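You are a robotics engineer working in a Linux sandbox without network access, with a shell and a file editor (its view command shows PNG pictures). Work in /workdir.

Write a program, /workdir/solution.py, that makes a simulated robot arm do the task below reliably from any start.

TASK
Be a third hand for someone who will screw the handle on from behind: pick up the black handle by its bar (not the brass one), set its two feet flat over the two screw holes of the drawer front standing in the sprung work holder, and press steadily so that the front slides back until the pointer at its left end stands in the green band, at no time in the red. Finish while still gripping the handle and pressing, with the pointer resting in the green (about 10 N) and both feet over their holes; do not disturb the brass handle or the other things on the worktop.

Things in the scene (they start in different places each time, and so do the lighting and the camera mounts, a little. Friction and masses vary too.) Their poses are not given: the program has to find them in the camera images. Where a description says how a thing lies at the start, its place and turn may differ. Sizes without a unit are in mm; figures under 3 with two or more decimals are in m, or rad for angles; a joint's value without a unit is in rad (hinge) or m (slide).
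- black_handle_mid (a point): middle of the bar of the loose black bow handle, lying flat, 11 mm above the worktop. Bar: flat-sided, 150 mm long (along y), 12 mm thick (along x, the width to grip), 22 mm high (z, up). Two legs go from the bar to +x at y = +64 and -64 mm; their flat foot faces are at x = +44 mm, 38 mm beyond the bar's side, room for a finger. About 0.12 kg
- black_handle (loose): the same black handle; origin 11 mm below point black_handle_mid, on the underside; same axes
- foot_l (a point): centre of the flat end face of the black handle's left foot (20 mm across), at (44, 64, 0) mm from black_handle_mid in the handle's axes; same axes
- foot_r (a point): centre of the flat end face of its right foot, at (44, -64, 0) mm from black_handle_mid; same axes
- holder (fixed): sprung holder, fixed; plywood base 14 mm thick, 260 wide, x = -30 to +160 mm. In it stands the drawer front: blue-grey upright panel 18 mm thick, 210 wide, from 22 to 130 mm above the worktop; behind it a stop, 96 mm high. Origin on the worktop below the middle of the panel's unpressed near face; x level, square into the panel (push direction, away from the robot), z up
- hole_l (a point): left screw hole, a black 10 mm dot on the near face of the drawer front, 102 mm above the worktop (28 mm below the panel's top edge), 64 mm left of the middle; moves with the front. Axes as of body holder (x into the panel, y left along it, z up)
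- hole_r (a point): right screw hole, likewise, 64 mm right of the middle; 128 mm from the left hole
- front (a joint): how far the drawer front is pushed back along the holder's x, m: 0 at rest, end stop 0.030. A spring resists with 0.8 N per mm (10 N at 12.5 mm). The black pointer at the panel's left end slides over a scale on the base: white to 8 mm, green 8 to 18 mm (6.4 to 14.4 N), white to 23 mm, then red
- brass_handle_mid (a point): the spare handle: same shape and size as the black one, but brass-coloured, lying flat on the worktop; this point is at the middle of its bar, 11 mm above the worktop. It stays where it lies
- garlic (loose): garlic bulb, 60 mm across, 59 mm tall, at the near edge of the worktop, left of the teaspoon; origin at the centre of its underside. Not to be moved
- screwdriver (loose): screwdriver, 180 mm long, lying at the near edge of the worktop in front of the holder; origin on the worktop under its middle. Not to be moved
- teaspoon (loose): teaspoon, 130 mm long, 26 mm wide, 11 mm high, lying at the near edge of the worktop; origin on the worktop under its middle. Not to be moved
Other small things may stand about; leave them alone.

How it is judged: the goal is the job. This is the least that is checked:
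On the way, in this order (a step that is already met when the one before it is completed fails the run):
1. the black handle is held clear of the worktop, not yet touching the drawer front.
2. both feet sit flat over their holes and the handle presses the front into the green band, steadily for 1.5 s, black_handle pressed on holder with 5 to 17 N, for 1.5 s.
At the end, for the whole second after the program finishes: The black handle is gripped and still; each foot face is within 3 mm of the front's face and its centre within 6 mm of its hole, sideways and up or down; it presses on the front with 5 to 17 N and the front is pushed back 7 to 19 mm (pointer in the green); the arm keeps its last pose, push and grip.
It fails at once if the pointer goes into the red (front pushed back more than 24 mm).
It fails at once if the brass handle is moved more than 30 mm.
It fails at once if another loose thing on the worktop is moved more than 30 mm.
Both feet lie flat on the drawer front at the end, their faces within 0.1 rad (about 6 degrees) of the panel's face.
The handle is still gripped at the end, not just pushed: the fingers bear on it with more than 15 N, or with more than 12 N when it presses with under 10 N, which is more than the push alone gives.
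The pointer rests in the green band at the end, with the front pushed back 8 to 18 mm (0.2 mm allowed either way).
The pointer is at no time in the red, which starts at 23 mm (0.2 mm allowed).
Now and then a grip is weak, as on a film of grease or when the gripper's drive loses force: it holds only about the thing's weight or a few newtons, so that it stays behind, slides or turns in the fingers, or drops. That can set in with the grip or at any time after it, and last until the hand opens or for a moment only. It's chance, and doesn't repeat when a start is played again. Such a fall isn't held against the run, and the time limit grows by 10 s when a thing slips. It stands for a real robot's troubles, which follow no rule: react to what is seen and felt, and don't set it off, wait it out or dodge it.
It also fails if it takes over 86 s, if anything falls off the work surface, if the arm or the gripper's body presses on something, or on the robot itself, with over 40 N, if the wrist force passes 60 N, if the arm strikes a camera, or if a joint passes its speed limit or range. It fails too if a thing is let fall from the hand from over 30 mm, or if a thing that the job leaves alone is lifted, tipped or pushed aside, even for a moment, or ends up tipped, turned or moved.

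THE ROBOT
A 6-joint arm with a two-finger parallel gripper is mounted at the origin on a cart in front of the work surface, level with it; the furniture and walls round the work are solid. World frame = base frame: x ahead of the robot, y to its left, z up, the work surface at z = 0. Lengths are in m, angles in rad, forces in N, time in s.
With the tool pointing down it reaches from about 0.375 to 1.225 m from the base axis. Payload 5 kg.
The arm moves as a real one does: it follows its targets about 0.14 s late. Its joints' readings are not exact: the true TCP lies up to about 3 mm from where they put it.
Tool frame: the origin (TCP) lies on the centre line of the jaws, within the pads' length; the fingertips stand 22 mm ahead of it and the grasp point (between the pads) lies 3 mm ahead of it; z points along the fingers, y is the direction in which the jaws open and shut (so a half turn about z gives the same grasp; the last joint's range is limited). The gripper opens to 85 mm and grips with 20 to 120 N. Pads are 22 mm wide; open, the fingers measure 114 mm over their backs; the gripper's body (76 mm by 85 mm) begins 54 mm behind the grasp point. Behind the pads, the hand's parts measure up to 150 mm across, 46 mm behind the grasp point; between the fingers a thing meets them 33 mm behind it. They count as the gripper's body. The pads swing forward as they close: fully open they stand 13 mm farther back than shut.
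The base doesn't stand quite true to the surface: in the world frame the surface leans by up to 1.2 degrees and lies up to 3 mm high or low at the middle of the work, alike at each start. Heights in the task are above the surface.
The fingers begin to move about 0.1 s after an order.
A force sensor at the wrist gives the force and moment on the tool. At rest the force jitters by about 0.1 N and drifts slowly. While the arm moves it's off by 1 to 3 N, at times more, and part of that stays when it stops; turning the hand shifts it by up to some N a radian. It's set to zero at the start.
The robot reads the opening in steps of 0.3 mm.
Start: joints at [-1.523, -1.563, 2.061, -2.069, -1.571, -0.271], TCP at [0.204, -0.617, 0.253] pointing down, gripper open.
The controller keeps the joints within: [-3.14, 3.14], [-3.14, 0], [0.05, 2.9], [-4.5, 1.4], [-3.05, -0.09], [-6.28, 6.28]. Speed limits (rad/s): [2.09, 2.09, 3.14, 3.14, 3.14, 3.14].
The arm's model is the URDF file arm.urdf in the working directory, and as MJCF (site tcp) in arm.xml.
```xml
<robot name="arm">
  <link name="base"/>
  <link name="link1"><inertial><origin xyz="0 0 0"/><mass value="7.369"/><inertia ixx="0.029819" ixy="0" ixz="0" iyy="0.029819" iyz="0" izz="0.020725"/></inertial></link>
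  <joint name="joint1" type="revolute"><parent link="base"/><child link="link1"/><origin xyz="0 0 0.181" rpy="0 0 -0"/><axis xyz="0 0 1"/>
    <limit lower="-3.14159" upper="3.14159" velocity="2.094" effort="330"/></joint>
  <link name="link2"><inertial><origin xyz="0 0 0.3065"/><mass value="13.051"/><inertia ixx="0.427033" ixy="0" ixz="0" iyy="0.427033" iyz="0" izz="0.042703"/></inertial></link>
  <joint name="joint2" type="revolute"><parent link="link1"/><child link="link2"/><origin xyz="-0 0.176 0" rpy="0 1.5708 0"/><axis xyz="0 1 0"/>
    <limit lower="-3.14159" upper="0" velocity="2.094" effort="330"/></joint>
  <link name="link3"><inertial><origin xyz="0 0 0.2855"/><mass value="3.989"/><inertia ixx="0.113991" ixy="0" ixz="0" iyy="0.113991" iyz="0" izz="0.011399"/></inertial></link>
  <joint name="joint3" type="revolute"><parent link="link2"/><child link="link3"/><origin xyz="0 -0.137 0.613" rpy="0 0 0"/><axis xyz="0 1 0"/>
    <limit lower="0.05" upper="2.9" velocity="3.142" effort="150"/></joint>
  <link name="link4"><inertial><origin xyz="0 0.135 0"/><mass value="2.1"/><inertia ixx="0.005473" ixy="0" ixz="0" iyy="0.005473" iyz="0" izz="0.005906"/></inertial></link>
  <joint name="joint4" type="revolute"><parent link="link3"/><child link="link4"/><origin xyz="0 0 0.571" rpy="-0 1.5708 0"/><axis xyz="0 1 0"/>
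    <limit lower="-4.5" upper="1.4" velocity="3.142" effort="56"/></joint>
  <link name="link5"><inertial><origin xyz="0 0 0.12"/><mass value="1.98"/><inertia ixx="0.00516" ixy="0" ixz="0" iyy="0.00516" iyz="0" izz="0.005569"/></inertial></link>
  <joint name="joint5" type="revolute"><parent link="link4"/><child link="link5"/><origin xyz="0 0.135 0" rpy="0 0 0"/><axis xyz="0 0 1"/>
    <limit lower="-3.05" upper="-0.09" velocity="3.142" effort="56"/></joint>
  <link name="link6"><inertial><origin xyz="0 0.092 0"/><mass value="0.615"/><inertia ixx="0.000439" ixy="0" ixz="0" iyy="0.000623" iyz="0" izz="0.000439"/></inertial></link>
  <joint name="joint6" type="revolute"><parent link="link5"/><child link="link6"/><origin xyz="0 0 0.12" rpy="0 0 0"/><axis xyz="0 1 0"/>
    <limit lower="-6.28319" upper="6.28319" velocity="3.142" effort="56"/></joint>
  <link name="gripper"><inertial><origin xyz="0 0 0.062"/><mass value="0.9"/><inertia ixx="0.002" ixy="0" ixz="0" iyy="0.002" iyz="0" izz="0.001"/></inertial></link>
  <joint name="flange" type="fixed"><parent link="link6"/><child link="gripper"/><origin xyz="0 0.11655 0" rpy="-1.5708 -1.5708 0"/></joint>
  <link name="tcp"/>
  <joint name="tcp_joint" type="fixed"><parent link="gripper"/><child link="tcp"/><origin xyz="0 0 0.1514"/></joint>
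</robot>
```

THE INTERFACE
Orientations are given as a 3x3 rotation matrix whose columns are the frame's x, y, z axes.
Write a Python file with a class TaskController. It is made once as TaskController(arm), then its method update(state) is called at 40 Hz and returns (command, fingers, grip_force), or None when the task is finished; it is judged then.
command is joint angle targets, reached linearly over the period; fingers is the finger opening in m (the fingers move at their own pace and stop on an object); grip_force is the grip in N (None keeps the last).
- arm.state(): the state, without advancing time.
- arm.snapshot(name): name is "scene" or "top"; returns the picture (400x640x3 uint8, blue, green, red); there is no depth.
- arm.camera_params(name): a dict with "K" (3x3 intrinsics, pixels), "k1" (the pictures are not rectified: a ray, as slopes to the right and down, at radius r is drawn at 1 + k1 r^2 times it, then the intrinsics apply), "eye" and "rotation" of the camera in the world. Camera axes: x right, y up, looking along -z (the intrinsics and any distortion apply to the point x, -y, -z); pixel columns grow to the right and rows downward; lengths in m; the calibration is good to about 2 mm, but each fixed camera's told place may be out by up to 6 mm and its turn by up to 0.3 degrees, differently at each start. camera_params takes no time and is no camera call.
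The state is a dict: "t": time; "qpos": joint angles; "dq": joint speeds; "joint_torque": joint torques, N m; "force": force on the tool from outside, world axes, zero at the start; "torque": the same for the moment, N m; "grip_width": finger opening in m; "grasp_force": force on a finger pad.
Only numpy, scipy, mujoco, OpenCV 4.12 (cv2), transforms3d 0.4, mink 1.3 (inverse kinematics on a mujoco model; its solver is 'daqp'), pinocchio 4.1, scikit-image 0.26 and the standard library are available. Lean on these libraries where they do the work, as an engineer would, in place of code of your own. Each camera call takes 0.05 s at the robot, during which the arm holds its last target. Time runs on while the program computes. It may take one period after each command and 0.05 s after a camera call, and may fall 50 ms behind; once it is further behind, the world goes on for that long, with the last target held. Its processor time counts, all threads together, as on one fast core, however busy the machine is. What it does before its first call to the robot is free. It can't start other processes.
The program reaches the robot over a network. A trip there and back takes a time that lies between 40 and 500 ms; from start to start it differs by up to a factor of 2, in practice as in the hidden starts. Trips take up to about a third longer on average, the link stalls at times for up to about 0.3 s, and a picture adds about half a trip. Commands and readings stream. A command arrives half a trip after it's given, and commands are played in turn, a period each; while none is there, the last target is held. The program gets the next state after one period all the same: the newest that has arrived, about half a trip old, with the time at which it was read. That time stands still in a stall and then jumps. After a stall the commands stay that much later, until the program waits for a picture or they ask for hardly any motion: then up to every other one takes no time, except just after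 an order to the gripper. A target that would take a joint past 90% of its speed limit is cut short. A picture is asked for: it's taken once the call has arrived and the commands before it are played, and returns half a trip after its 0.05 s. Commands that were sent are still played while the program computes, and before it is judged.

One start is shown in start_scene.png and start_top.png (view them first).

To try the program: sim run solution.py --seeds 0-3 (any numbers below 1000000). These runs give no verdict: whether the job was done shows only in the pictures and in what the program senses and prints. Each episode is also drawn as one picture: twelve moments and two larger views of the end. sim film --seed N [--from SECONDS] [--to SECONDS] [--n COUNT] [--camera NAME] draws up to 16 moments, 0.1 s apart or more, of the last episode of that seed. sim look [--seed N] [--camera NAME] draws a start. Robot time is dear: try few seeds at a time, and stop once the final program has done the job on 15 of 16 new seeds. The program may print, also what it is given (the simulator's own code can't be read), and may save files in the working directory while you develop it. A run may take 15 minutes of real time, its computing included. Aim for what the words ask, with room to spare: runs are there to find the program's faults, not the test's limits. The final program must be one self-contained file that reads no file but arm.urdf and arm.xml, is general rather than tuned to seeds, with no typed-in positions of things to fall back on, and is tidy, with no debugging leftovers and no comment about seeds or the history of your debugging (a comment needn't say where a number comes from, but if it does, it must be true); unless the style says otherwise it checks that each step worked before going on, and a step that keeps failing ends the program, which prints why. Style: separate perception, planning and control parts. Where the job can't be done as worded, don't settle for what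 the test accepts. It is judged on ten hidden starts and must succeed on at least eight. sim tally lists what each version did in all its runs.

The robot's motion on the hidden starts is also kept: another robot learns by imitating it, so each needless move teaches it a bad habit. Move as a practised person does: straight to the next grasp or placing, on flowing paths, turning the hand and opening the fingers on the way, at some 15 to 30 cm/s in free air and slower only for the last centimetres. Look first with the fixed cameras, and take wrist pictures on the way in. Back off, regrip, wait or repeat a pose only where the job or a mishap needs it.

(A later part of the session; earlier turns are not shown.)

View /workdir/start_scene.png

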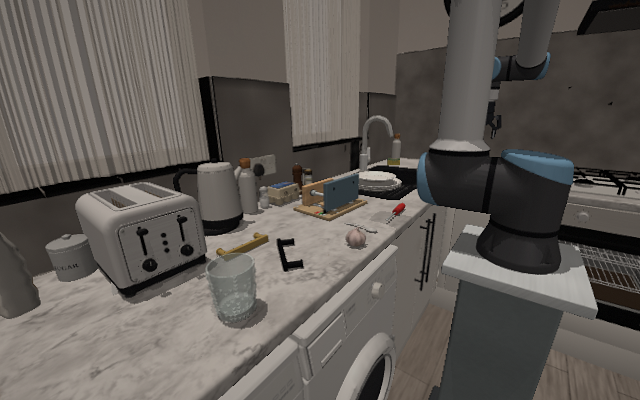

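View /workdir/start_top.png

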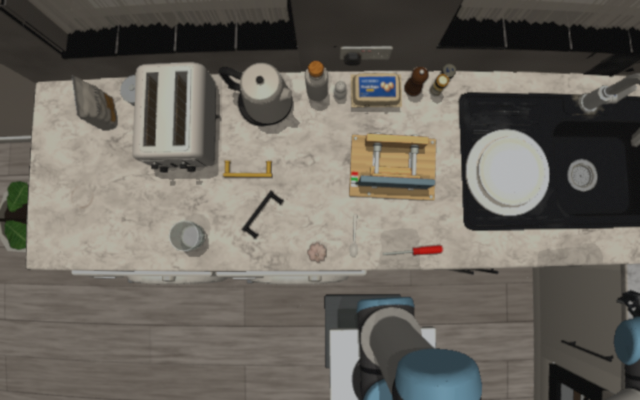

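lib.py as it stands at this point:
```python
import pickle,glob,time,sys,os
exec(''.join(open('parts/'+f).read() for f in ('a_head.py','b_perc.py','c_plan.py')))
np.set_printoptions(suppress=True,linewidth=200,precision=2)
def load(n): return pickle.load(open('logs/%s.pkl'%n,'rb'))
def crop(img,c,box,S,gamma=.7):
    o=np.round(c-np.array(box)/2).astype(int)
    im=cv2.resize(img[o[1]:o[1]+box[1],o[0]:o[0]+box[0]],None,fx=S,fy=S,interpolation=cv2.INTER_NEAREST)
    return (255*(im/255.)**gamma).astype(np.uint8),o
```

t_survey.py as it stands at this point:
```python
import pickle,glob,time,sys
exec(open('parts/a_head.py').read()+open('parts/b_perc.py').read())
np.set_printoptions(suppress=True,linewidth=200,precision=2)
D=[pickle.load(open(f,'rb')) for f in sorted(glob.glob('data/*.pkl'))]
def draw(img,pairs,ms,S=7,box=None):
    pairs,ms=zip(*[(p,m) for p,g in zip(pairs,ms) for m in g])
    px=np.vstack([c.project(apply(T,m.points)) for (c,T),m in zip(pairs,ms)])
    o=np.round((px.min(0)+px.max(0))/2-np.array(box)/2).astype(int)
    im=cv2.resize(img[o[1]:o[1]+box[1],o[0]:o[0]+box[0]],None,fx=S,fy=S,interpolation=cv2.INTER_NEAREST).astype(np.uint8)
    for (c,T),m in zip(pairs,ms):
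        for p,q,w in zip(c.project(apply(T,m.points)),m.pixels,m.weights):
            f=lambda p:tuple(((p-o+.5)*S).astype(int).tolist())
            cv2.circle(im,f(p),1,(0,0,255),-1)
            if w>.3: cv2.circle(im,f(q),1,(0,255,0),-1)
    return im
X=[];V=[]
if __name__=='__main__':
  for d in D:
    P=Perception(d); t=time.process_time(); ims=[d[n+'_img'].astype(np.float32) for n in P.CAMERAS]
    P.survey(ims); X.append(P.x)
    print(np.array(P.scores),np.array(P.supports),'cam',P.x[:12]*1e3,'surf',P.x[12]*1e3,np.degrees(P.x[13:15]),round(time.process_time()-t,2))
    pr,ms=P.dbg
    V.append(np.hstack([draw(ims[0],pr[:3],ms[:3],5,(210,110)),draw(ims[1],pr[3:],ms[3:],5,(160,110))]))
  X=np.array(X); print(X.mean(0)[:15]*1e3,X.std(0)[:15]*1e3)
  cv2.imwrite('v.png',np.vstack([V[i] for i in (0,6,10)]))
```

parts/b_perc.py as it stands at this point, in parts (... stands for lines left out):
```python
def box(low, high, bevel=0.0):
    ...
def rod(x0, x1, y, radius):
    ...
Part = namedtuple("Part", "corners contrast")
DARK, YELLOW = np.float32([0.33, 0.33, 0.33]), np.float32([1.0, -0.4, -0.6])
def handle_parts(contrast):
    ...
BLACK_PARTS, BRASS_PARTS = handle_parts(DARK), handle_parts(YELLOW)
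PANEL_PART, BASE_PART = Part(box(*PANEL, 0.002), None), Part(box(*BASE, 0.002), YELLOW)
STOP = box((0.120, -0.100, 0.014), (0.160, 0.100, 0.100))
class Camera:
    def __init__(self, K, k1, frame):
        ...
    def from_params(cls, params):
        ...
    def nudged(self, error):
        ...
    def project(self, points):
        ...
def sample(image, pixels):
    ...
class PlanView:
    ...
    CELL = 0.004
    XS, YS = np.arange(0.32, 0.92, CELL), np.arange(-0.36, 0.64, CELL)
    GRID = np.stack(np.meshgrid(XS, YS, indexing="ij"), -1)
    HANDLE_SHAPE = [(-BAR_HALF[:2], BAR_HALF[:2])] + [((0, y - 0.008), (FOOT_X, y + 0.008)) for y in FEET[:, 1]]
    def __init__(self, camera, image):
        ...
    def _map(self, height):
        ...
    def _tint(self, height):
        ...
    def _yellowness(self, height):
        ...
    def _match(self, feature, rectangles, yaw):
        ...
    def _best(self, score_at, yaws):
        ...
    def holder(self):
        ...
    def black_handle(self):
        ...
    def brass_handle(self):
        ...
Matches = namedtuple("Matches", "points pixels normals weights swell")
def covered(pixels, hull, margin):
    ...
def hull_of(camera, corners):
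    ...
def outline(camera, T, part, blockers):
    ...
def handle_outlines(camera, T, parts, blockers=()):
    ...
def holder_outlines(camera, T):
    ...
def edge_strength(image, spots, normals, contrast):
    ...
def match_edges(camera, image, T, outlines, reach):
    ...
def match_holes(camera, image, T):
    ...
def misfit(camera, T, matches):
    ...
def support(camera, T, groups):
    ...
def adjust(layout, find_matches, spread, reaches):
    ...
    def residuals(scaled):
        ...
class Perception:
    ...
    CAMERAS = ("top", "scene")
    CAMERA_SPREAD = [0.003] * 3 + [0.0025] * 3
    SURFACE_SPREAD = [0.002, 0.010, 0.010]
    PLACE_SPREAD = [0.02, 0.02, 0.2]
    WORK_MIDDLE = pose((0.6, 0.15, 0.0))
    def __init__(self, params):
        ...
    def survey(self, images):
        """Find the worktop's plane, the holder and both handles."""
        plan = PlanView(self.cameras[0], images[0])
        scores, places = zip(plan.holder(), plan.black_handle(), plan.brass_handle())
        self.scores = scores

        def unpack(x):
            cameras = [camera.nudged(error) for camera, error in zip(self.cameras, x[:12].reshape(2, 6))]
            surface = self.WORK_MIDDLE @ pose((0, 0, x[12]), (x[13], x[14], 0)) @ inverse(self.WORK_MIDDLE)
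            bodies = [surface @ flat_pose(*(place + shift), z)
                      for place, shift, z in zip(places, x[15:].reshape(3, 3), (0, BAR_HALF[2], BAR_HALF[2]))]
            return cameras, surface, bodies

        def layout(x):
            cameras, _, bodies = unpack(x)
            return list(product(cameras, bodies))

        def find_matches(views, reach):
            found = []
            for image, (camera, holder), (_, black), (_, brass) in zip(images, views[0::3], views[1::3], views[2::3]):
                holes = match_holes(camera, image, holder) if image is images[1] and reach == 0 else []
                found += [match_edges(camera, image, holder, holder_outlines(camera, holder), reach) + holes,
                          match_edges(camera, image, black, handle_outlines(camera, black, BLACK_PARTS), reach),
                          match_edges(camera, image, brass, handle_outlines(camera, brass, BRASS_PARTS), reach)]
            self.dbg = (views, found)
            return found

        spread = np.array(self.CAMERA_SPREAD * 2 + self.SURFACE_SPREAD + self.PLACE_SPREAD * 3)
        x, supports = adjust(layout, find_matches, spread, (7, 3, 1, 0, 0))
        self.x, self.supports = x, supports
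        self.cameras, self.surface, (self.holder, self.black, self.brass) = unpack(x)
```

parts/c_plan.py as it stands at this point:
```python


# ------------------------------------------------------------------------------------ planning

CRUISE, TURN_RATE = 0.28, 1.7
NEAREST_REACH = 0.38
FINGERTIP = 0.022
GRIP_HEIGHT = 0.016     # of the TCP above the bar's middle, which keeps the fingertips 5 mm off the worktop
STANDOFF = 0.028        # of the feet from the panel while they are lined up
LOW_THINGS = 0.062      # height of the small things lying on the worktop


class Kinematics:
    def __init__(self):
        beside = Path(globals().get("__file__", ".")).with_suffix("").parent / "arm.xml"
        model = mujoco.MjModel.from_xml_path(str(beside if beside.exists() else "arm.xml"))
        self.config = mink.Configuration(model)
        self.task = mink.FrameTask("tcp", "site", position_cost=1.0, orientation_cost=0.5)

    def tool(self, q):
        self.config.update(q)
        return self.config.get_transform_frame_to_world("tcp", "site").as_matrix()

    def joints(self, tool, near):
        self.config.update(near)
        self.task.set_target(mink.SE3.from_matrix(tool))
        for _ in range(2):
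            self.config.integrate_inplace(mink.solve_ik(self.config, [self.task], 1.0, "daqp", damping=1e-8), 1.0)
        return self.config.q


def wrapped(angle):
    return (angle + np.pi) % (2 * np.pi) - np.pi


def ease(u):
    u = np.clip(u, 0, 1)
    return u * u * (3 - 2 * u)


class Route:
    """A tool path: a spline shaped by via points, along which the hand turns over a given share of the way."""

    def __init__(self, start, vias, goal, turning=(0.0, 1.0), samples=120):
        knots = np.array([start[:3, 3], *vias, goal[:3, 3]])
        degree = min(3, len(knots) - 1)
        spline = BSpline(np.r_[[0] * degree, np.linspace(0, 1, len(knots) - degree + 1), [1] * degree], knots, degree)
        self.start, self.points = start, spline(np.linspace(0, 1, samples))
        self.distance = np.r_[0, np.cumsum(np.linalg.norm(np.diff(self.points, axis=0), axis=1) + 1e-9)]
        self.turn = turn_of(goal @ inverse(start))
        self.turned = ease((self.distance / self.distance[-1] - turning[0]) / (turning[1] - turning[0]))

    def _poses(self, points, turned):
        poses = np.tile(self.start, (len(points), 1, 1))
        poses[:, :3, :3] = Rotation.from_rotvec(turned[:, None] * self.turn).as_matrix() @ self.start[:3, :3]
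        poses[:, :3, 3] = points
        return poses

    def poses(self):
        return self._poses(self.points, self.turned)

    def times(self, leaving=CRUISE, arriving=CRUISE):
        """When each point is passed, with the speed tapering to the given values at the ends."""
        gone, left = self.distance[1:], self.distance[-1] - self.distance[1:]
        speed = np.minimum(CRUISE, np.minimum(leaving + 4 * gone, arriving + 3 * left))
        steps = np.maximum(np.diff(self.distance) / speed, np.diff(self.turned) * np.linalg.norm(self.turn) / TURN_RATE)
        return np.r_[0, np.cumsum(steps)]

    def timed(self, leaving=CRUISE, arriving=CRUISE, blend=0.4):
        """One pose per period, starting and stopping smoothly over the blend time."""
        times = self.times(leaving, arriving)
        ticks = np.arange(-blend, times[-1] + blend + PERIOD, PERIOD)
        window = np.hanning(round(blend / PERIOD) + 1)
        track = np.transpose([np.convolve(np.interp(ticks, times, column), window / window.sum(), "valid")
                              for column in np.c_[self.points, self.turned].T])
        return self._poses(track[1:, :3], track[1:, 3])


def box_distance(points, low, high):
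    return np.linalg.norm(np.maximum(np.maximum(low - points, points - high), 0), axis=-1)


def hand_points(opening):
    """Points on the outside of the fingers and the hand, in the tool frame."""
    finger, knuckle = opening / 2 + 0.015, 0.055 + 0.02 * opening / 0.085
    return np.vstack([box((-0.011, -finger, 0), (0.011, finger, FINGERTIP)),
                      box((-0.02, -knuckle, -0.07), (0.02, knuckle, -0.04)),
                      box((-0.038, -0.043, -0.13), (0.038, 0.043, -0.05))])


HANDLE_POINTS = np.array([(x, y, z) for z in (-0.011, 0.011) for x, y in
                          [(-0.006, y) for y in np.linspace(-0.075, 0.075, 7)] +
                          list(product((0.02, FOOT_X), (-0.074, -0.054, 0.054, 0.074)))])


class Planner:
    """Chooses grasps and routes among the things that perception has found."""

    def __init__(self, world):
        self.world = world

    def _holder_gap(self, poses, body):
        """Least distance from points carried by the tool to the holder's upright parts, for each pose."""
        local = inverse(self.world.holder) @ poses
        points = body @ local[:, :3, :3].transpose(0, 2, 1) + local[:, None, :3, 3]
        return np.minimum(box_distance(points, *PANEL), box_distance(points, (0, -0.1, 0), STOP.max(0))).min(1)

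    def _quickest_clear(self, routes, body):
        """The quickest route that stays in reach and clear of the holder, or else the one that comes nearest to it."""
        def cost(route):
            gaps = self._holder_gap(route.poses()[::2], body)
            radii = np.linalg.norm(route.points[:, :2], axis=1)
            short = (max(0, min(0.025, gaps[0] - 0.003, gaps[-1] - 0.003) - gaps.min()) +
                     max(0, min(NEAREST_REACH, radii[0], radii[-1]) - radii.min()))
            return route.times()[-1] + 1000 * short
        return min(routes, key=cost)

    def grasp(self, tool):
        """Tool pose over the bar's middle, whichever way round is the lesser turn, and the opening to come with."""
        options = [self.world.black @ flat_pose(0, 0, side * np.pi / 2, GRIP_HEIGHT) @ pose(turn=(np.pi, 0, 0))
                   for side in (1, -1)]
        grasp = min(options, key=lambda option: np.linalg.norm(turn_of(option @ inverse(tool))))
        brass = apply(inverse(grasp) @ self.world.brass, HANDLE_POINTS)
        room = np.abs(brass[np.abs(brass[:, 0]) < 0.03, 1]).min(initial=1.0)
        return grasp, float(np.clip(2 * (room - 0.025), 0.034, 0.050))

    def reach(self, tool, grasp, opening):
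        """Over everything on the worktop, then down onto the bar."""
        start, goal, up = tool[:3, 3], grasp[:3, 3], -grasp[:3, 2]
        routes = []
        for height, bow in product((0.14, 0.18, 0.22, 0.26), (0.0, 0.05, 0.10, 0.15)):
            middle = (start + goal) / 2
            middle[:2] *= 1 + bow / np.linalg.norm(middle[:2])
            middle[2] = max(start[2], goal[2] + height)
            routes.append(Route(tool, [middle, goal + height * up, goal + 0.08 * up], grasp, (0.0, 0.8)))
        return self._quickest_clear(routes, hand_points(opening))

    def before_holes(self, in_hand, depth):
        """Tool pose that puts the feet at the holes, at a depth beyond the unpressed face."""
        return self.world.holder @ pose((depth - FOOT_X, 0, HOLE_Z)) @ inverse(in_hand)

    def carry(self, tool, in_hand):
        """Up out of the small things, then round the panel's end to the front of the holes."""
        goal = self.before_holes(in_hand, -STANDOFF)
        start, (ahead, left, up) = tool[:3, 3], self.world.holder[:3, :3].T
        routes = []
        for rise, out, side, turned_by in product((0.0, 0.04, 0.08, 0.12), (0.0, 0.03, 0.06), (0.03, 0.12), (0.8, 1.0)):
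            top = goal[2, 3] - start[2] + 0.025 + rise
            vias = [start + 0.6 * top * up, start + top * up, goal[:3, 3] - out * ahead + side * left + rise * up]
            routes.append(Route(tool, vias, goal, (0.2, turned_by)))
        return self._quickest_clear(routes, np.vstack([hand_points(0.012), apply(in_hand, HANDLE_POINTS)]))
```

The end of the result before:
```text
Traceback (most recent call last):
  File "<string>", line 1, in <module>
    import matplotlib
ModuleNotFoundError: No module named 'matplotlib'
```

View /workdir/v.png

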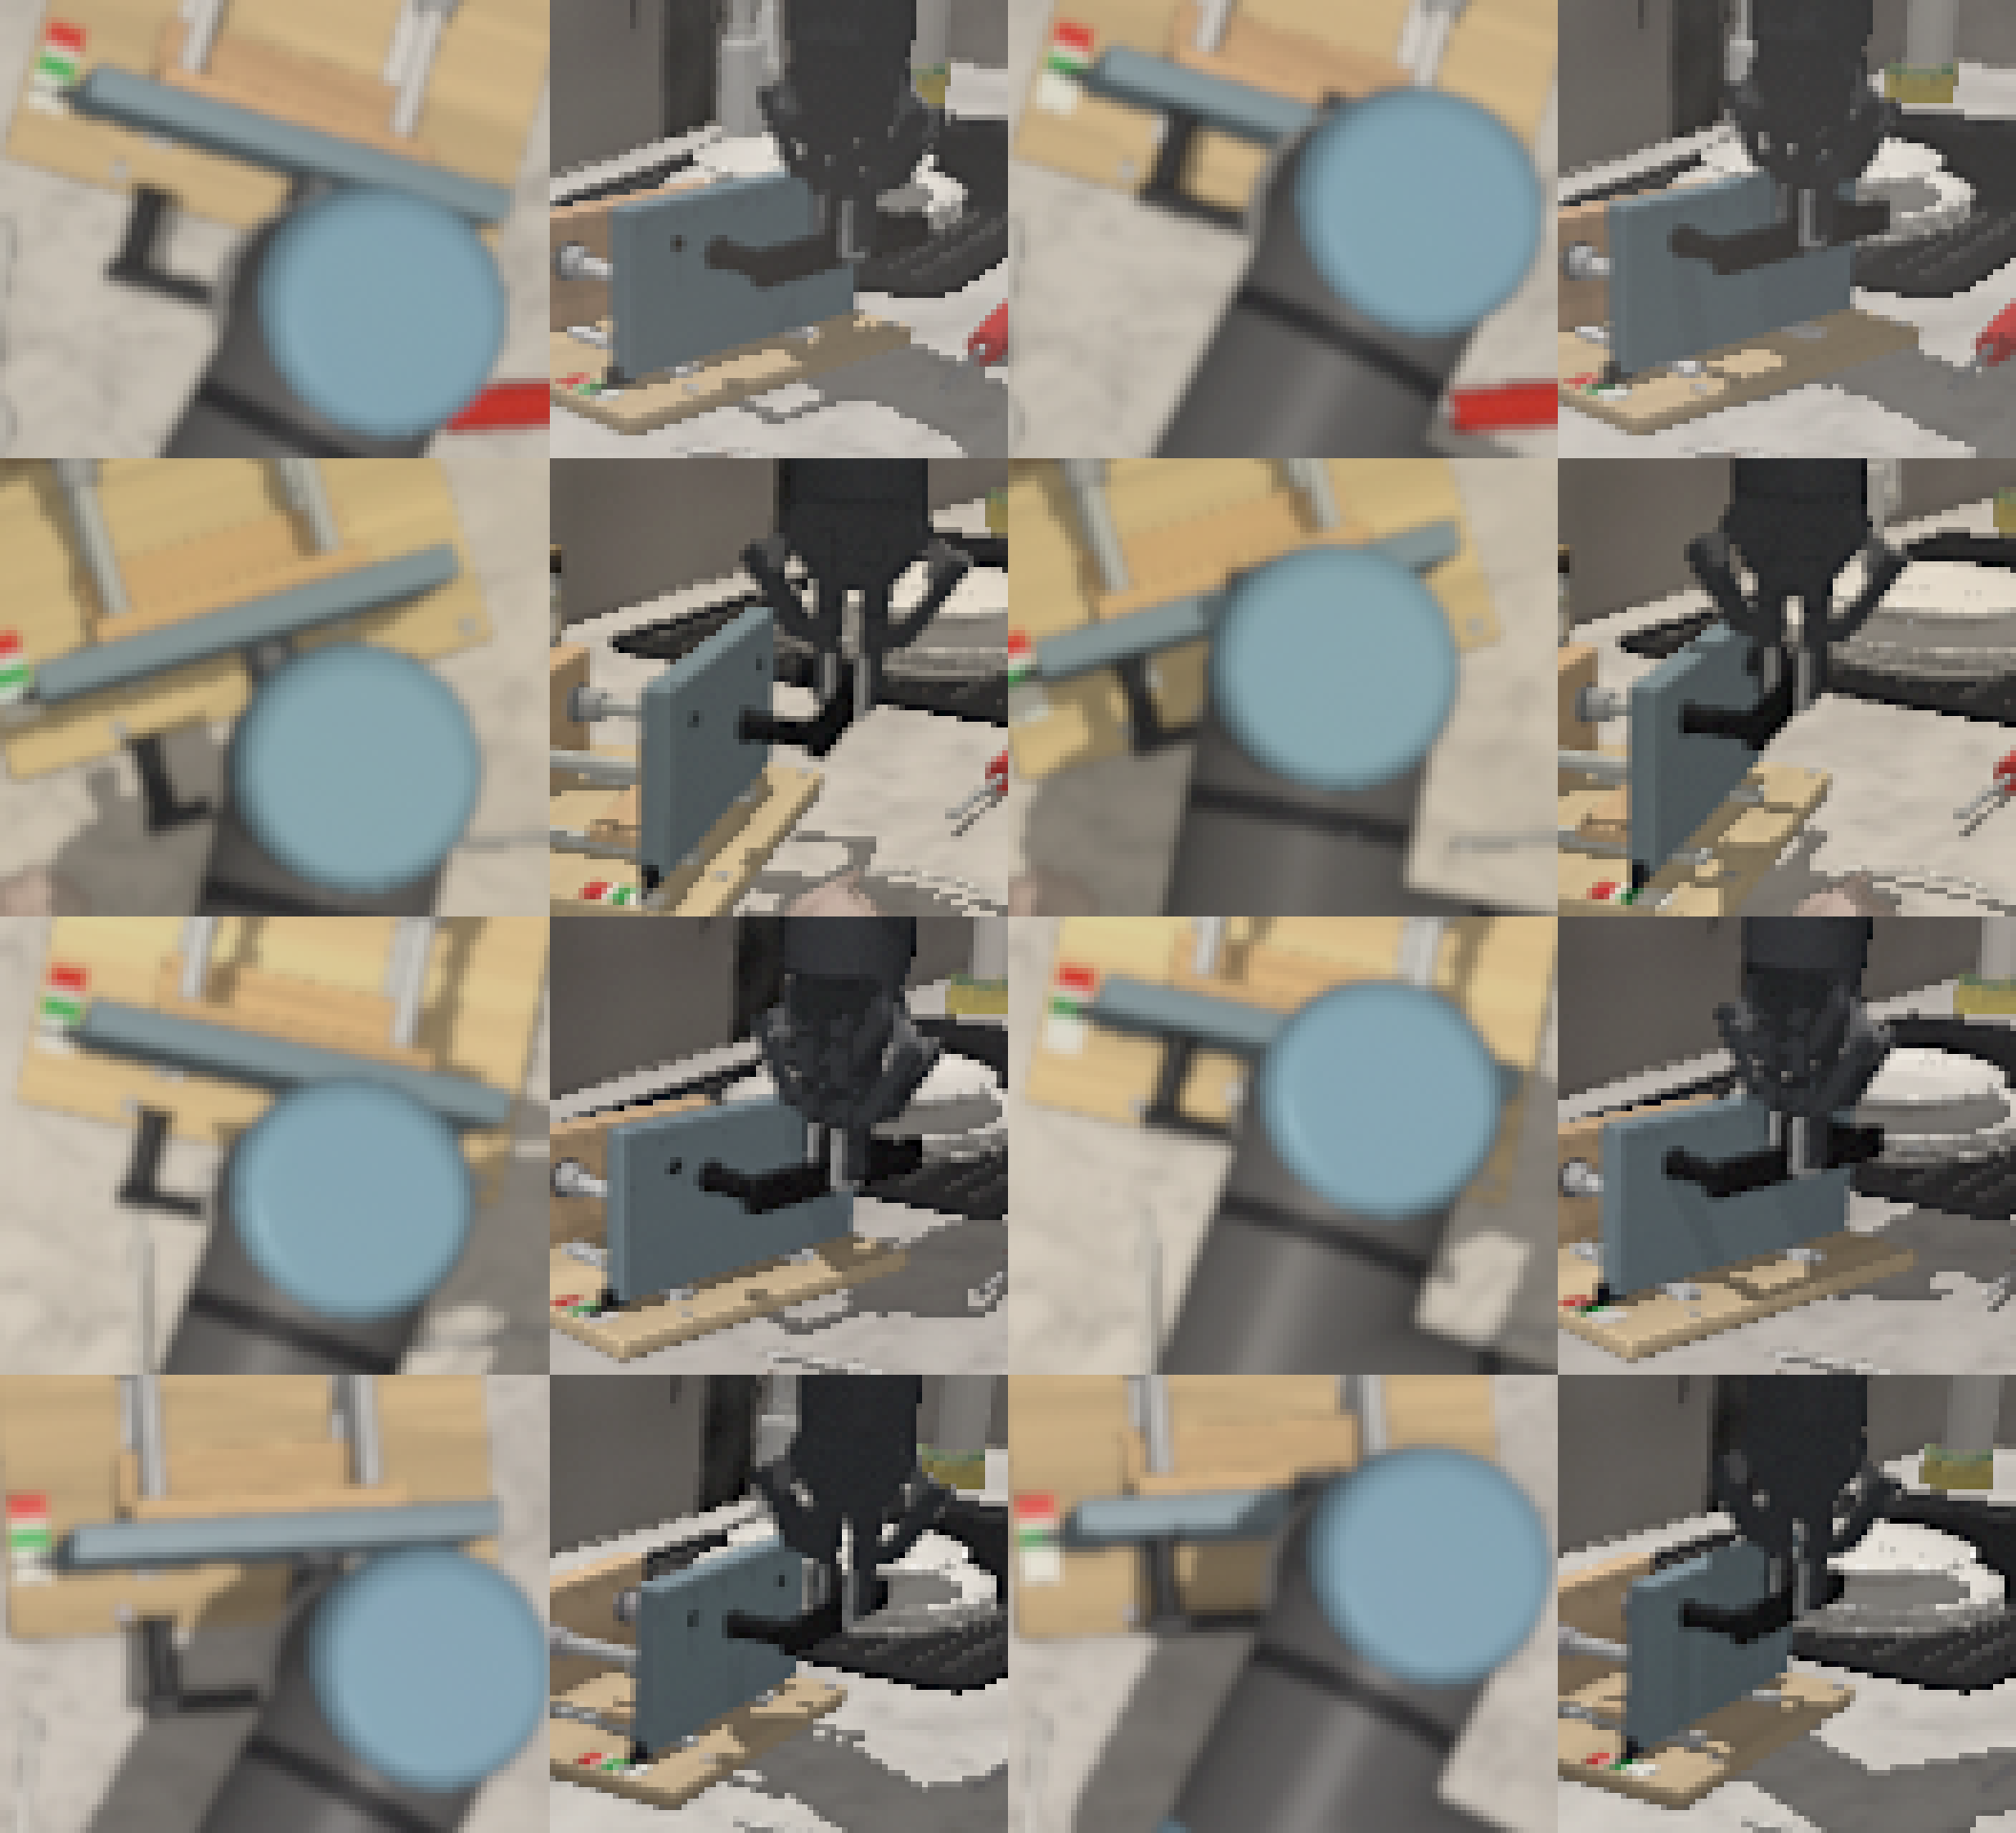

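```bash
cd /workdir; cat > tr.py <<'E'
from lib import *
K=Kinematics()
L=load(sys.argv[1]); a,b,st=map(float,sys.argv[2:5]); H=L['holder']; R=H[:3,:3]
print('pics at',[(p[0],p[2]) for p in L['pics']])
for i in range(int(a),min(int(b),len(L['cmd'])),int(st)):
    s=L['st'][i]; T=K.tool(s['qpos']); C=L['cmd'][i]
    print(i,'%.2f'%s['t'],'cmd',apply(inverse(H),C[0][:3,3])*1e3,'act',apply(inverse(H),T[:3,3])*1e3,'F',s['force']@R,'M*100',s['torque']@R*100,'w %.1f/%.0f g %.1f'%(s['grip_width']*1e3,C[1]*1e3,s['grasp_force']))
E
python tr.py 6616f 160 900 6;  python tr.py 27748 380 900 8
```

```text
pics at [('top', 1), ('scene', 1), ('top', 341), ('scene', 341), ('top', 461), ('scene', 461)]
160 5.63 cmd [ 16.44 307.19  44.33] act [  9.05 246.65 151.11] F [-2.59  0.04  0.6 ] M*100 [0.61 2.48 1.57] w 50.0/50 g 0.0
166 5.80 cmd [ 16.46 307.27  32.81] act [ 13.76 281.91 123.47] F [0.32 0.13 1.24] M*100 [8.75 1.46 1.12] w 50.0/50 g 0.0
172 5.96 cmd [ 16.46 307.27  27.54] act [ 15.91 300.33  89.92] F [0.27 0.75 0.45] M*100 [6.99 1.17 0.11] w 50.0/50 g 0.0
178 6.11 cmd [ 16.46 307.27  27.  ] act [ 16.32 305.81  62.95] F [-0.69  0.05 -0.21] M*100 [0.27 2.26 0.79] w 50.0/50 g 0.0
184 6.26 cmd [ 16.46 307.27  27.  ] act [ 16.38 306.99  44.67] F [-1.69 -1.51 -0.04] M*100 [-3.51  2.51  0.53] w 50.0/0 g 0.0
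190 6.41 cmd [ 16.46 307.27  27.  ] act [ 16.37 307.18  33.27] F [-1.02 -0.67 -0.49] M*100 [-3.65  2.02  0.72] w 50.0/0 g 0.0
196 6.55 cmd [ 16.46 307.27  27.  ] act [ 16.36 307.21  28.28] F [-1.28 -1.16 -0.38] M*100 [-4.27  3.37  1.23] w 50.0/0 g 0.0
202 6.71 cmd [ 16.46 307.27  27.  ] act [ 16.42 307.25  27.11] F [-0.84 -0.3  -0.12] M*100 [-2.63  2.59 -0.15] w 45.3/0 g 0.0
208 6.82 cmd [ 16.46 307.27  27.  ] act [ 16.44 307.27  27.02] F [-0.92 -0.34 -0.17] M*100 [-2.45  3.32  0.18] w 29.2/0 g 0.0
214 7.01 cmd [ 16.46 307.27  27.  ] act [ 16.58 307.39  27.24] F [-3.76 -1.15  7.01] M*100 [-17.68  79.43   0.61] w 10.1/0 g 69.2
220 7.15 cmd [ 16.46 307.27  27.  ] act [ 16.58 307.39  27.24] F [-3.86 -1.12  6.8 ] M*100 [-18.18  80.92   0.97] w 10.1/0 g 69.2
226 7.31 cmd [ 16.46 307.27  27.  ] act [ 16.58 307.39  27.24] F [-3.71 -1.03  6.88] M*100 [-18.23  81.31   0.65] w 10.1/0 g 69.2
232 7.46 cmd [ 16.46 307.27  27.56] act [ 16.58 307.39  27.24] F [-3.9  -1.08  7.  ] M*100 [-18.78  81.28  -0.57] w 10.1/0 g 69.2
238 7.55 cmd [ 16.45 307.27  36.84] act [ 16.58 307.39  27.24] F [-3.83 -1.08  7.04] M*100 [-18.05  80.09   1.3 ] w 10.1/0 g 69.2
244 7.76 cmd [ 16.38 307.09  62.41] act [ 16.58 307.39  27.24] F [-3.77 -0.98  6.82] M*100 [-18.96  80.87   0.68] w 10.1/0 g 69.2
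250 7.91 cmd [ 15.77 305.67 100.71] act [ 16.53 307.34  27.34] F [-1.07 -0.27 -0.98] M*100 [-4.34  1.53  1.51] w 10.1/0 g 68.3
256 8.03 cmd [ 12.9  298.95 141.52] act [ 16.29 307.16  29.46] F [-0.93 -0.44 -2.38] M*100 [-3.13  2.39  0.58] w 10.1/0 g 68.3
262 8.18 cmd [  4.25 278.69 174.76] act [ 16.2  307.08  43.7 ] F [-1.62 -0.01 -0.71] M*100 [-7.64  5.5   0.44] w 10.1/0 g 68.3
268 8.30 cmd [-10.16 244.97 192.21] act [ 16.21 306.94  61.24] F [ 0.08 -0.79 -2.21] M*100 [-3.02  2.79  0.95] w 10.1/0 g 68.3
274 8.52 cmd [-26.02 207.43 198.53] act [ 15.22 303.75 113.93] F [-2.02  0.97 -0.98] M*100 [ 2.5  -1.25  1.07] w 10.1/0 g 68.3
280 8.66 cmd [-40.82 171.02 199.55] act [ 11.27 293.98 149.87] F [ 0.78 -2.15 -2.04] M*100 [11.62 -3.6   1.04] w 10.1/0 g 68.3
286 8.81 cmd [-54.3  135.16 196.74] act [  1.38 270.61 178.13] F [ 0.21  0.99 -1.28] M*100 [ 8.89 -2.79  1.46] w 10.1/0 g 68.3
292 8.95 cmd [-66.59  97.71 189.35] act [-12.22 238.51 192.65] F [-2.84 -2.64 -1.48] M*100 [-0.91  1.63 -0.61] w 10.1/0 g 68.3
298 9.11 cmd [-75.98  59.9  175.51] act [-28.62 199.56 198.73] F [-1.97 -1.07 -0.43] M*100 [-3.5   3.56  0.04] w 10.1/0 g 68.3
304 9.26 cmd [-79.5   28.63 155.85] act [-43.12 163.35 199.07] F [ 0.25  0.08 -0.35] M*100 [-1.85  3.24  0.27] w 10.1/0 g 68.3
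310 9.38 cmd [-77.47  10.57 136.92] act [-54.24 133.12 196.24] F [-0.31 -0.68  0.68] M*100 [ 0.3   1.62 -0.05] w 10.1/0 g 68.3
316 9.55 cmd [-73.79   2.39 123.28] act [-67.4   91.43 187.09] F [ 0.71  0.35 -1.64] M*100 [-2.03  3.92  0.38] w 10.1/0 g 68.3
322 9.70 cmd [-72.09   0.1  118.24] act [-75.66  55.35 172.21] F [ 0.12 -1.22 -2.05] M*100 [-30.13   6.07  -1.08] w 10.1/0 g 68.3
328 9.81 cmd [-72.  -0. 118.] act [-78.21  36.16 160.45] F [-0.22 -0.8  -0.95] M*100 [-8.19  2.65 -0.53] w 10.1/0 g 68.3
334 10.01 cmd [-72.  -0. 118.] act [-76.86  11.52 136.7 ] F [-1.    0.32 -2.84] M*100 [-10.5    1.32  -0.27] w 10.1/0 g 68.3
340 10.14 cmd [-72.  -0. 118.] act [-74.21   3.77 124.99] F [ 0.61  0.33 -2.52] M*100 [-8.21 -3.47 -0.36] w 10.1/0 g 68.3
346 11.45 cmd [-72.  -0. 118.] act [-72.07   0.01 117.94] F [ 0.21  0.14 -0.88] M*100 [-0.67 -1.36 -0.8 ] w 10.1/0 g 68.3
352 11.61 cmd [-72.  -0. 118.] act [-72.07   0.02 117.93] F [ 0.25  0.05 -0.89] M*100 [-1.27 -1.25  1.13] w 10.1/0 g 68.3
358 11.76 cmd [-71.55   0.   118.  ] act [-72.06   0.01 117.94] F [ 0.28  0.17 -0.83] M*100 [-0.49 -1.63 -0.29] w 10.1/0 g 68.3
364 11.83 cmd [-68.27   0.   118.  ] act [-72.06   0.01 117.94] F [ 0.28  0.12 -0.9 ] M*100 [-1.36 -0.93  0.4 ] w 10.1/0 g 68.3
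370 12.00 cmd [-61.14  -0.   118.  ] act [-72.07   0.01 117.94] F [ 0.33  0.13 -0.82] M*100 [-1.18 -1.37  0.75] w 10.1/0 g 68.3
376 12.19 cmd [-51.73  -0.   118.  ] act [-72.05   0.02 117.94] F [ 0.31  0.09 -0.91] M*100 [-1.21 -1.16  0.83] w 10.1/0 g 68.3
382 12.35 cmd [-44.43  -0.   118.  ] act [-71.13   0.04 117.93] F [ 0.17  0.44 -0.98] M*100 [-0.84  2.5  -0.01] w 10.1/0 g 68.3
388 12.50 cmd [-39.74   0.   118.  ] act [-67.34   0.03 117.92] F [-0.08  0.62 -1.02] M*100 [-1.31  1.32  0.21] w 10.1/0 g 68.3
394 12.67 cmd [-36.75   0.   118.  ] act [-59.01   0.02 117.96] F [-0.33 -0.6  -1.26] M*100 [-1.99  0.68  0.69] w 10.1/0 g 68.3
400 12.82 cmd [-34.85  -0.   118.  ] act [-50.32  -0.   117.98] F [ 0.22 -0.45 -1.23] M*100 [-1.99 -3.66  0.06] w 10.1/0 g 68.3
406 12.94 cmd [-33.64   0.   118.  ] act [-44.63  -0.01 117.97] F [ 0.6  -0.33 -0.99] M*100 [-1.8  -3.93  0.04] w 10.1/0 g 68.3
412 13.12 cmd [-33.07   0.   118.  ] act [-39.52   0.04 117.83] F [-3.56  0.64  1.03] M*100 [  7.58  88.9  -10.52] w 10.1/0 g 68.6
418 13.27 cmd [-33.   0. 118.] act [-36.79   0.05 117.8 ] F [-5.61  0.26  2.22] M*100 [  1.79 139.67 -11.64] w 10.1/0 g 68.8
424 13.38 cmd [-33.   0. 118.] act [-35.48   0.05 117.76] F [-6.29  0.31  3.1 ] M*100 [ -0.05 165.36 -11.88] w 10.1/0 g 69.0
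430 13.57 cmd [-33.   0. 118.] act [-34.01   0.06 117.74] F [-7.63  0.23  4.04] M*100 [ -0.4  193.04 -11.91] w 10.1/0 g 69.1
436 13.67 cmd [-33.   0. 118.] act [-33.65   0.06 117.73] F [-7.39  0.04  4.22] M*100 [ -2.62 198.2  -12.78] w 10.1/0 g 69.1
442 13.86 cmd [-33.   0. 118.] act [-33.48   0.06 117.73] F [-7.59 -0.12  4.28] M*100 [ -2.74 201.01 -11.92] w 10.1/0 g 69.1
448 13.97 cmd [-33.   0. 118.] act [-33.47   0.06 117.73] F [-7.59 -0.08  4.37] M*100 [ -3.39 200.85 -11.69] w 10.1/0 g 69.1
454 14.15 cmd [-33.   0. 118.] act [-33.47   0.06 117.73] F [-7.65  0.12  4.38] M*100 [ -3.83 200.46 -11.52] w 10.1/0 g 69.1
460 14.31 cmd [-33.   0. 118.] act [-33.47   0.06 117.73] F [-7.52 -0.02  4.35] M*100 [ -3.27 201.17 -10.57] w 10.1/0 g 69.1
466 15.71 cmd [-33.   0. 118.] act [-33.47   0.06 117.73] F [-7.54  0.1   4.38] M*100 [ -2.46 202.02 -11.75] w 10.1/0 g 69.1
472 15.83 cmd [-33.   0. 118.] act [-33.47   0.06 117.73] F [-7.59  0.08  4.42] M*100 [ -3.35 201.63 -11.33] w 10.1/0 g 69.1
478 15.96 cmd [-33.   0. 118.] act [-33.46   0.06 117.73] F [-7.58 -0.05  4.37] M*100 [ -3.51 202.04 -12.21] w 10.1/0 g 69.1
pics at [('top', 1), ('scene', 1), ('top', 331), ('scene', 331), ('top', 451), ('scene', 451)]
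380 12.44 cmd [-38.59  -0.   118.  ] act [-64.9    0.03 117.9 ] F [-0.09  0.12 -1.01] M*100 [-1.14  4.19  0.15] w 10.4/0 g 68.3
388 12.57 cmd [-35.39  -0.   118.  ] act [-58.04   0.02 117.94] F [-0.16  0.16 -1.72] M*100 [-0.2   2.57 -0.64] w 10.4/0 g 68.3
396 12.82 cmd [-33.64  -0.   118.  ] act [-45.07   0.03 117.88] F [-2.14  1.32 -0.14] M*100 [ 13.7   46.15 -10.32] w 10.4/0 g 68.4
404 13.04 cmd [-33.02  -0.   118.  ] act [-39.14   0.1  117.71] F [-6.26  1.73  1.83] M*100 [ 29.51 150.45 -23.16] w 10.4/0 g 68.8
412 13.20 cmd [-33.  -0. 118.] act [-36.53   0.11 117.66] F [-8.1   1.2   3.17] M*100 [ 25.39 199.74 -24.61] w 10.4/0 g 69.0
420 13.44 cmd [-33.  -0. 118.] act [-34.33   0.11 117.63] F [-9.83  1.03  4.49] M*100 [ 18.14 241.36 -25.25] w 10.4/0 g 69.2
428 13.64 cmd [-33.  -0. 118.] act [-33.72   0.11 117.62] F [-10.12   1.11   4.93] M*100 [ 16.67 250.46 -23.77] w 10.4/0 g 69.2
436 13.84 cmd [-33.  -0. 118.] act [-33.67   0.11 117.61] F [-10.19   1.14   4.88] M*100 [ 15.84 251.25 -24.17] w 10.4/0 g 69.2
444 14.03 cmd [-33.  -0. 118.] act [-33.66   0.11 117.61] F [-10.09   1.02   4.7 ] M*100 [ 15.76 252.17 -24.34] w 10.4/0 g 69.2
452 15.51 cmd [-33.  -0. 118.] act [-33.66   0.1  117.61] F [-10.27   1.21   4.97] M*100 [ 16.75 251.71 -24.45] w 10.4/0 g 69.2
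460 15.71 cmd [-33.  -0. 118.] act [-33.66   0.11 117.62] F [-10.11   1.11   4.82] M*100 [ 15.46 252.06 -23.47] w 10.4/0 g 69.2
468 15.92 cmd [-33.  -0. 118.] act [-33.66   0.11 117.61] F [-10.37   1.18   4.99] M*100 [ 16.68 252.09 -23.63] w 10.4/0 g 69.2
```

```bash
cd /workdir; python - <<'E'
s=open('parts/b_perc.py').read()
s=s.replace("        self.scores = scores\n","        self.scores = scores\n        self.empty = images\n")
s+='''
    def _fit_one(self, images, placed, outlines, spread, reaches):
        """Fit one body to both pictures; placed(x) is its pose and outlines(k, camera, pose) its look in picture k."""
        def find_matches(views, reach):
            found = [match_edges(camera, images[k], T, outlines(k, camera, T), reach)
                     for k, (camera, T) in enumerate(views)]
            self.dbg = (views, found, images)
            return found

        return adjust(lambda x: [(camera, placed(x)) for camera in self.cameras], find_matches, np.array(spread), reaches)

    def held_handle(self, images, expected, arm_parts, roll):
        def outlines(k, camera, T):
            return handle_outlines(camera, T, BLACK_PARTS, arm_parts)
        def placed(x):
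            return expected @ pose(x[:3], x[3:])
        return self._fit_one(images, placed, outlines, [0.005, 0.010, 0.005, roll, 0.01, 0.006], (6, 2, 0, 0, 0))

    def front_travel(self, images, expected, blockers):
        def outlines(k, camera, T):
            return [(*outline(camera, T, PANEL_PART, blockers), None)]
        x, supports = self._fit_one(images, lambda x: self.holder @ pose((expected + x[0], 0, 0)), outlines, [0.01], (3, 1, 0))
        return expected + x[0], supports
'''
open('parts/b_perc.py','w').write(s)
s=open('parts/c_plan.py').read()
s=s.replace('''    def joints(self, tool, near):''','''    def solids(self, q):
        """Convex shapes, as sets of corners, that enclose the fingers, the hand and the wrist."""
        tool = self.tool(q)
        ball = box((-0.052,) * 3, (0.052,) * 3, 0.03)
        spine = [apply(tool, (0, 0, -0.15))] + [self.config.data.body(f"link{n}").xpos for n in (6, 5, 4)]
        hand = hand_points(0.012)
        return ([apply(tool, box((-0.012, -0.018, -0.03), (0.012, 0.018, FINGERTIP))), apply(tool, hand[hand[:, 2] < 0])] +
                [np.vstack([a + ball, b + ball]) for a, b in zip(spine, spine[1:])])

    def joints(self, tool, near):''')
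open('parts/c_plan.py','w').write(s)
E
cat > t_held.py <<'E'
from lib import *
from t_survey import draw
K=Kinematics(); V=[]
for n in sys.argv[1:]:
    L=load(n); P=Perception(L); im=[p[1].astype(np.float32) for p in L['pics']]
    P.survey(im[:2]); row=[]
    for j in (2,4):
        _,_,i,tool,ih=L['pics'][j]; q=L['st'][i+3]['qpos']; E=K.tool(q)@ih
        for roll in (.005,.1):
            t=time.process_time(); x,sup=P.held_handle(im[j:j+2],E,K.solids(q),roll)
            print(n,j,roll,x[:3]*1e3,np.degrees(x[3:]),np.array(sup),'feet',(apply(inverse(P.holder)@E@pose(x[:3],x[3:]),FEET)-HOLES).ravel()*1e3,round(time.process_time()-t,2))
        v,f,I=P.dbg; row+=[draw(255*(I[k]/255)**.7,v[k:k+1],f[k:k+1],8,(60,50)) for k in (0,1)]
    print('   front',P.front_travel(im[4:6],.013,K.solids(q)+[apply(E,p.corners) for p in BLACK_PARTS]),'force/k',(L['st'][L['pics'][2][2]+5]['force']-L['st'][i+3]['force'])@P.holder[:3,0]/.8)
    V.append(np.hstack(row))
cv2.imwrite('v.png',np.vstack(V))
E
OMP_NUM_THREADS=1 python t_held.py 6616f 2c8c2 27748 af67f
```

View /workdir/v.png

```text
6616f 2 0.005 [-0.48 -4.7  -0.31] [-0.01 -0.11  0.02] [1.   0.85] feet [-28.57  -4.67  -0.3  -28.52  -4.67  -0.29] 0.03
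6616f 2 0.1 [-0.49 -4.7  -0.32] [-0.04 -0.1   0.02] [1.   0.85] feet [-28.58  -4.68  -0.35 -28.54  -4.68  -0.26] 0.03
6616f 4 0.005 [-0.84 -4.81 -0.15] [-0.11 -0.1  -0.02] [0.77 0.97] feet [ 9.7  -4.76 -0.5   9.66 -4.76 -0.27] 0.03
6616f 4 0.1 [-0.82 -4.89 -0.18] [-0.47 -0.12 -0.04] [0.77 0.97] feet [ 9.75 -4.86 -0.93  9.65 -4.86  0.12] 0.03
   front (np.float64(0.009782443441457732), [np.float64(0.975), np.float64(0.6712328767123288)]) force/k 9.685176735781479
2c8c2 2 0.005 [ 1.49 -1.12  0.17] [-0.02  0.03  0.04] [1. 1.] feet [-26.63  -1.05   0.05 -26.54  -1.05   0.09] 0.03
2c8c2 2 0.1 [ 1.23 -1.07  1.51] [-1.2   0.04  0.  ] [1. 1.] feet [-26.84  -1.04   0.07 -26.83  -1.01   2.74] 0.03
2c8c2 4 0.005 [ 1.5  -1.34 -0.02] [-0.02 -0.07  0.03] [1.   0.95] feet [11.95 -1.24 -0.31 12.01 -1.24 -0.26] 0.03
2c8c2 4 0.1 [ 1.48 -1.29  1.53] [-1.46 -0.08  0.05] [1. 1.] feet [11.92 -1.21 -0.36 12.01 -1.16  2.91] 0.03
   front (np.float64(0.011414026753420825), [np.float64(0.9591836734693877), np.float64(0.8703703703703703)]) force/k 12.0414866093803
27748 2 0.005 [ 1.9  -2.86 -0.3 ] [-0.08 -0.1   0.06] [1.   0.97] feet [-26.27  -2.8   -0.41 -26.14  -2.8   -0.23] 0.03
27748 2 0.1 [ 1.92 -2.86 -0.19] [-0.37 -0.1   0.01] [1.   0.97] feet [-26.19  -2.84  -0.61 -26.16  -2.84   0.2 ] 0.03
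27748 4 0.005 [ 2.29 -3.54 -0.18] [-0.15 -0.1   0.03] [1.   0.97] feet [12.57 -3.41 -0.71 12.64 -3.41 -0.39] 0.03
27748 4 0.1 [ 2.12 -3.48  0.1 ] [-0.7  -0.11 -0.05] [1.   0.97] feet [12.5  -3.41 -1.04 12.38 -3.4   0.52] 0.03
   front (np.float64(0.012330679464740568), [np.float64(0.95), np.float64(0.5)]) force/k 12.648109476571971
af67f 2 0.005 [ 1.44 -1.48  1.91] [-0.04 -0.11  0.19] [0.97 0.96] feet [-26.88  -1.27   1.84 -26.46  -1.27   1.91] 0.03
af67f 2 0.1 [ 1.38 -1.52  2.31] [-0.5  -0.12  0.18] [0.97 0.96] feet [-26.93  -1.31   1.73 -26.53  -1.31   2.82] 0.03
af67f 4 0.005 [ 2.01 -2.21  1.83] [ 0.02 -0.07  0.08] [0.73 1.  ] feet [12.24 -1.94  1.42 12.38 -1.94  1.33] 0.03
af67f 4 0.1 [ 2.   -2.15  1.67] [ 0.26 -0.06  0.07] [0.73 1.  ] feet [12.23 -1.89  1.52 12.37 -1.89  0.9 ] 0.03
   front (np.float64(0.01224935254267935), [np.float64(1.0), np.float64(0.7288135593220338)]) force/k 12.12771165892418
```

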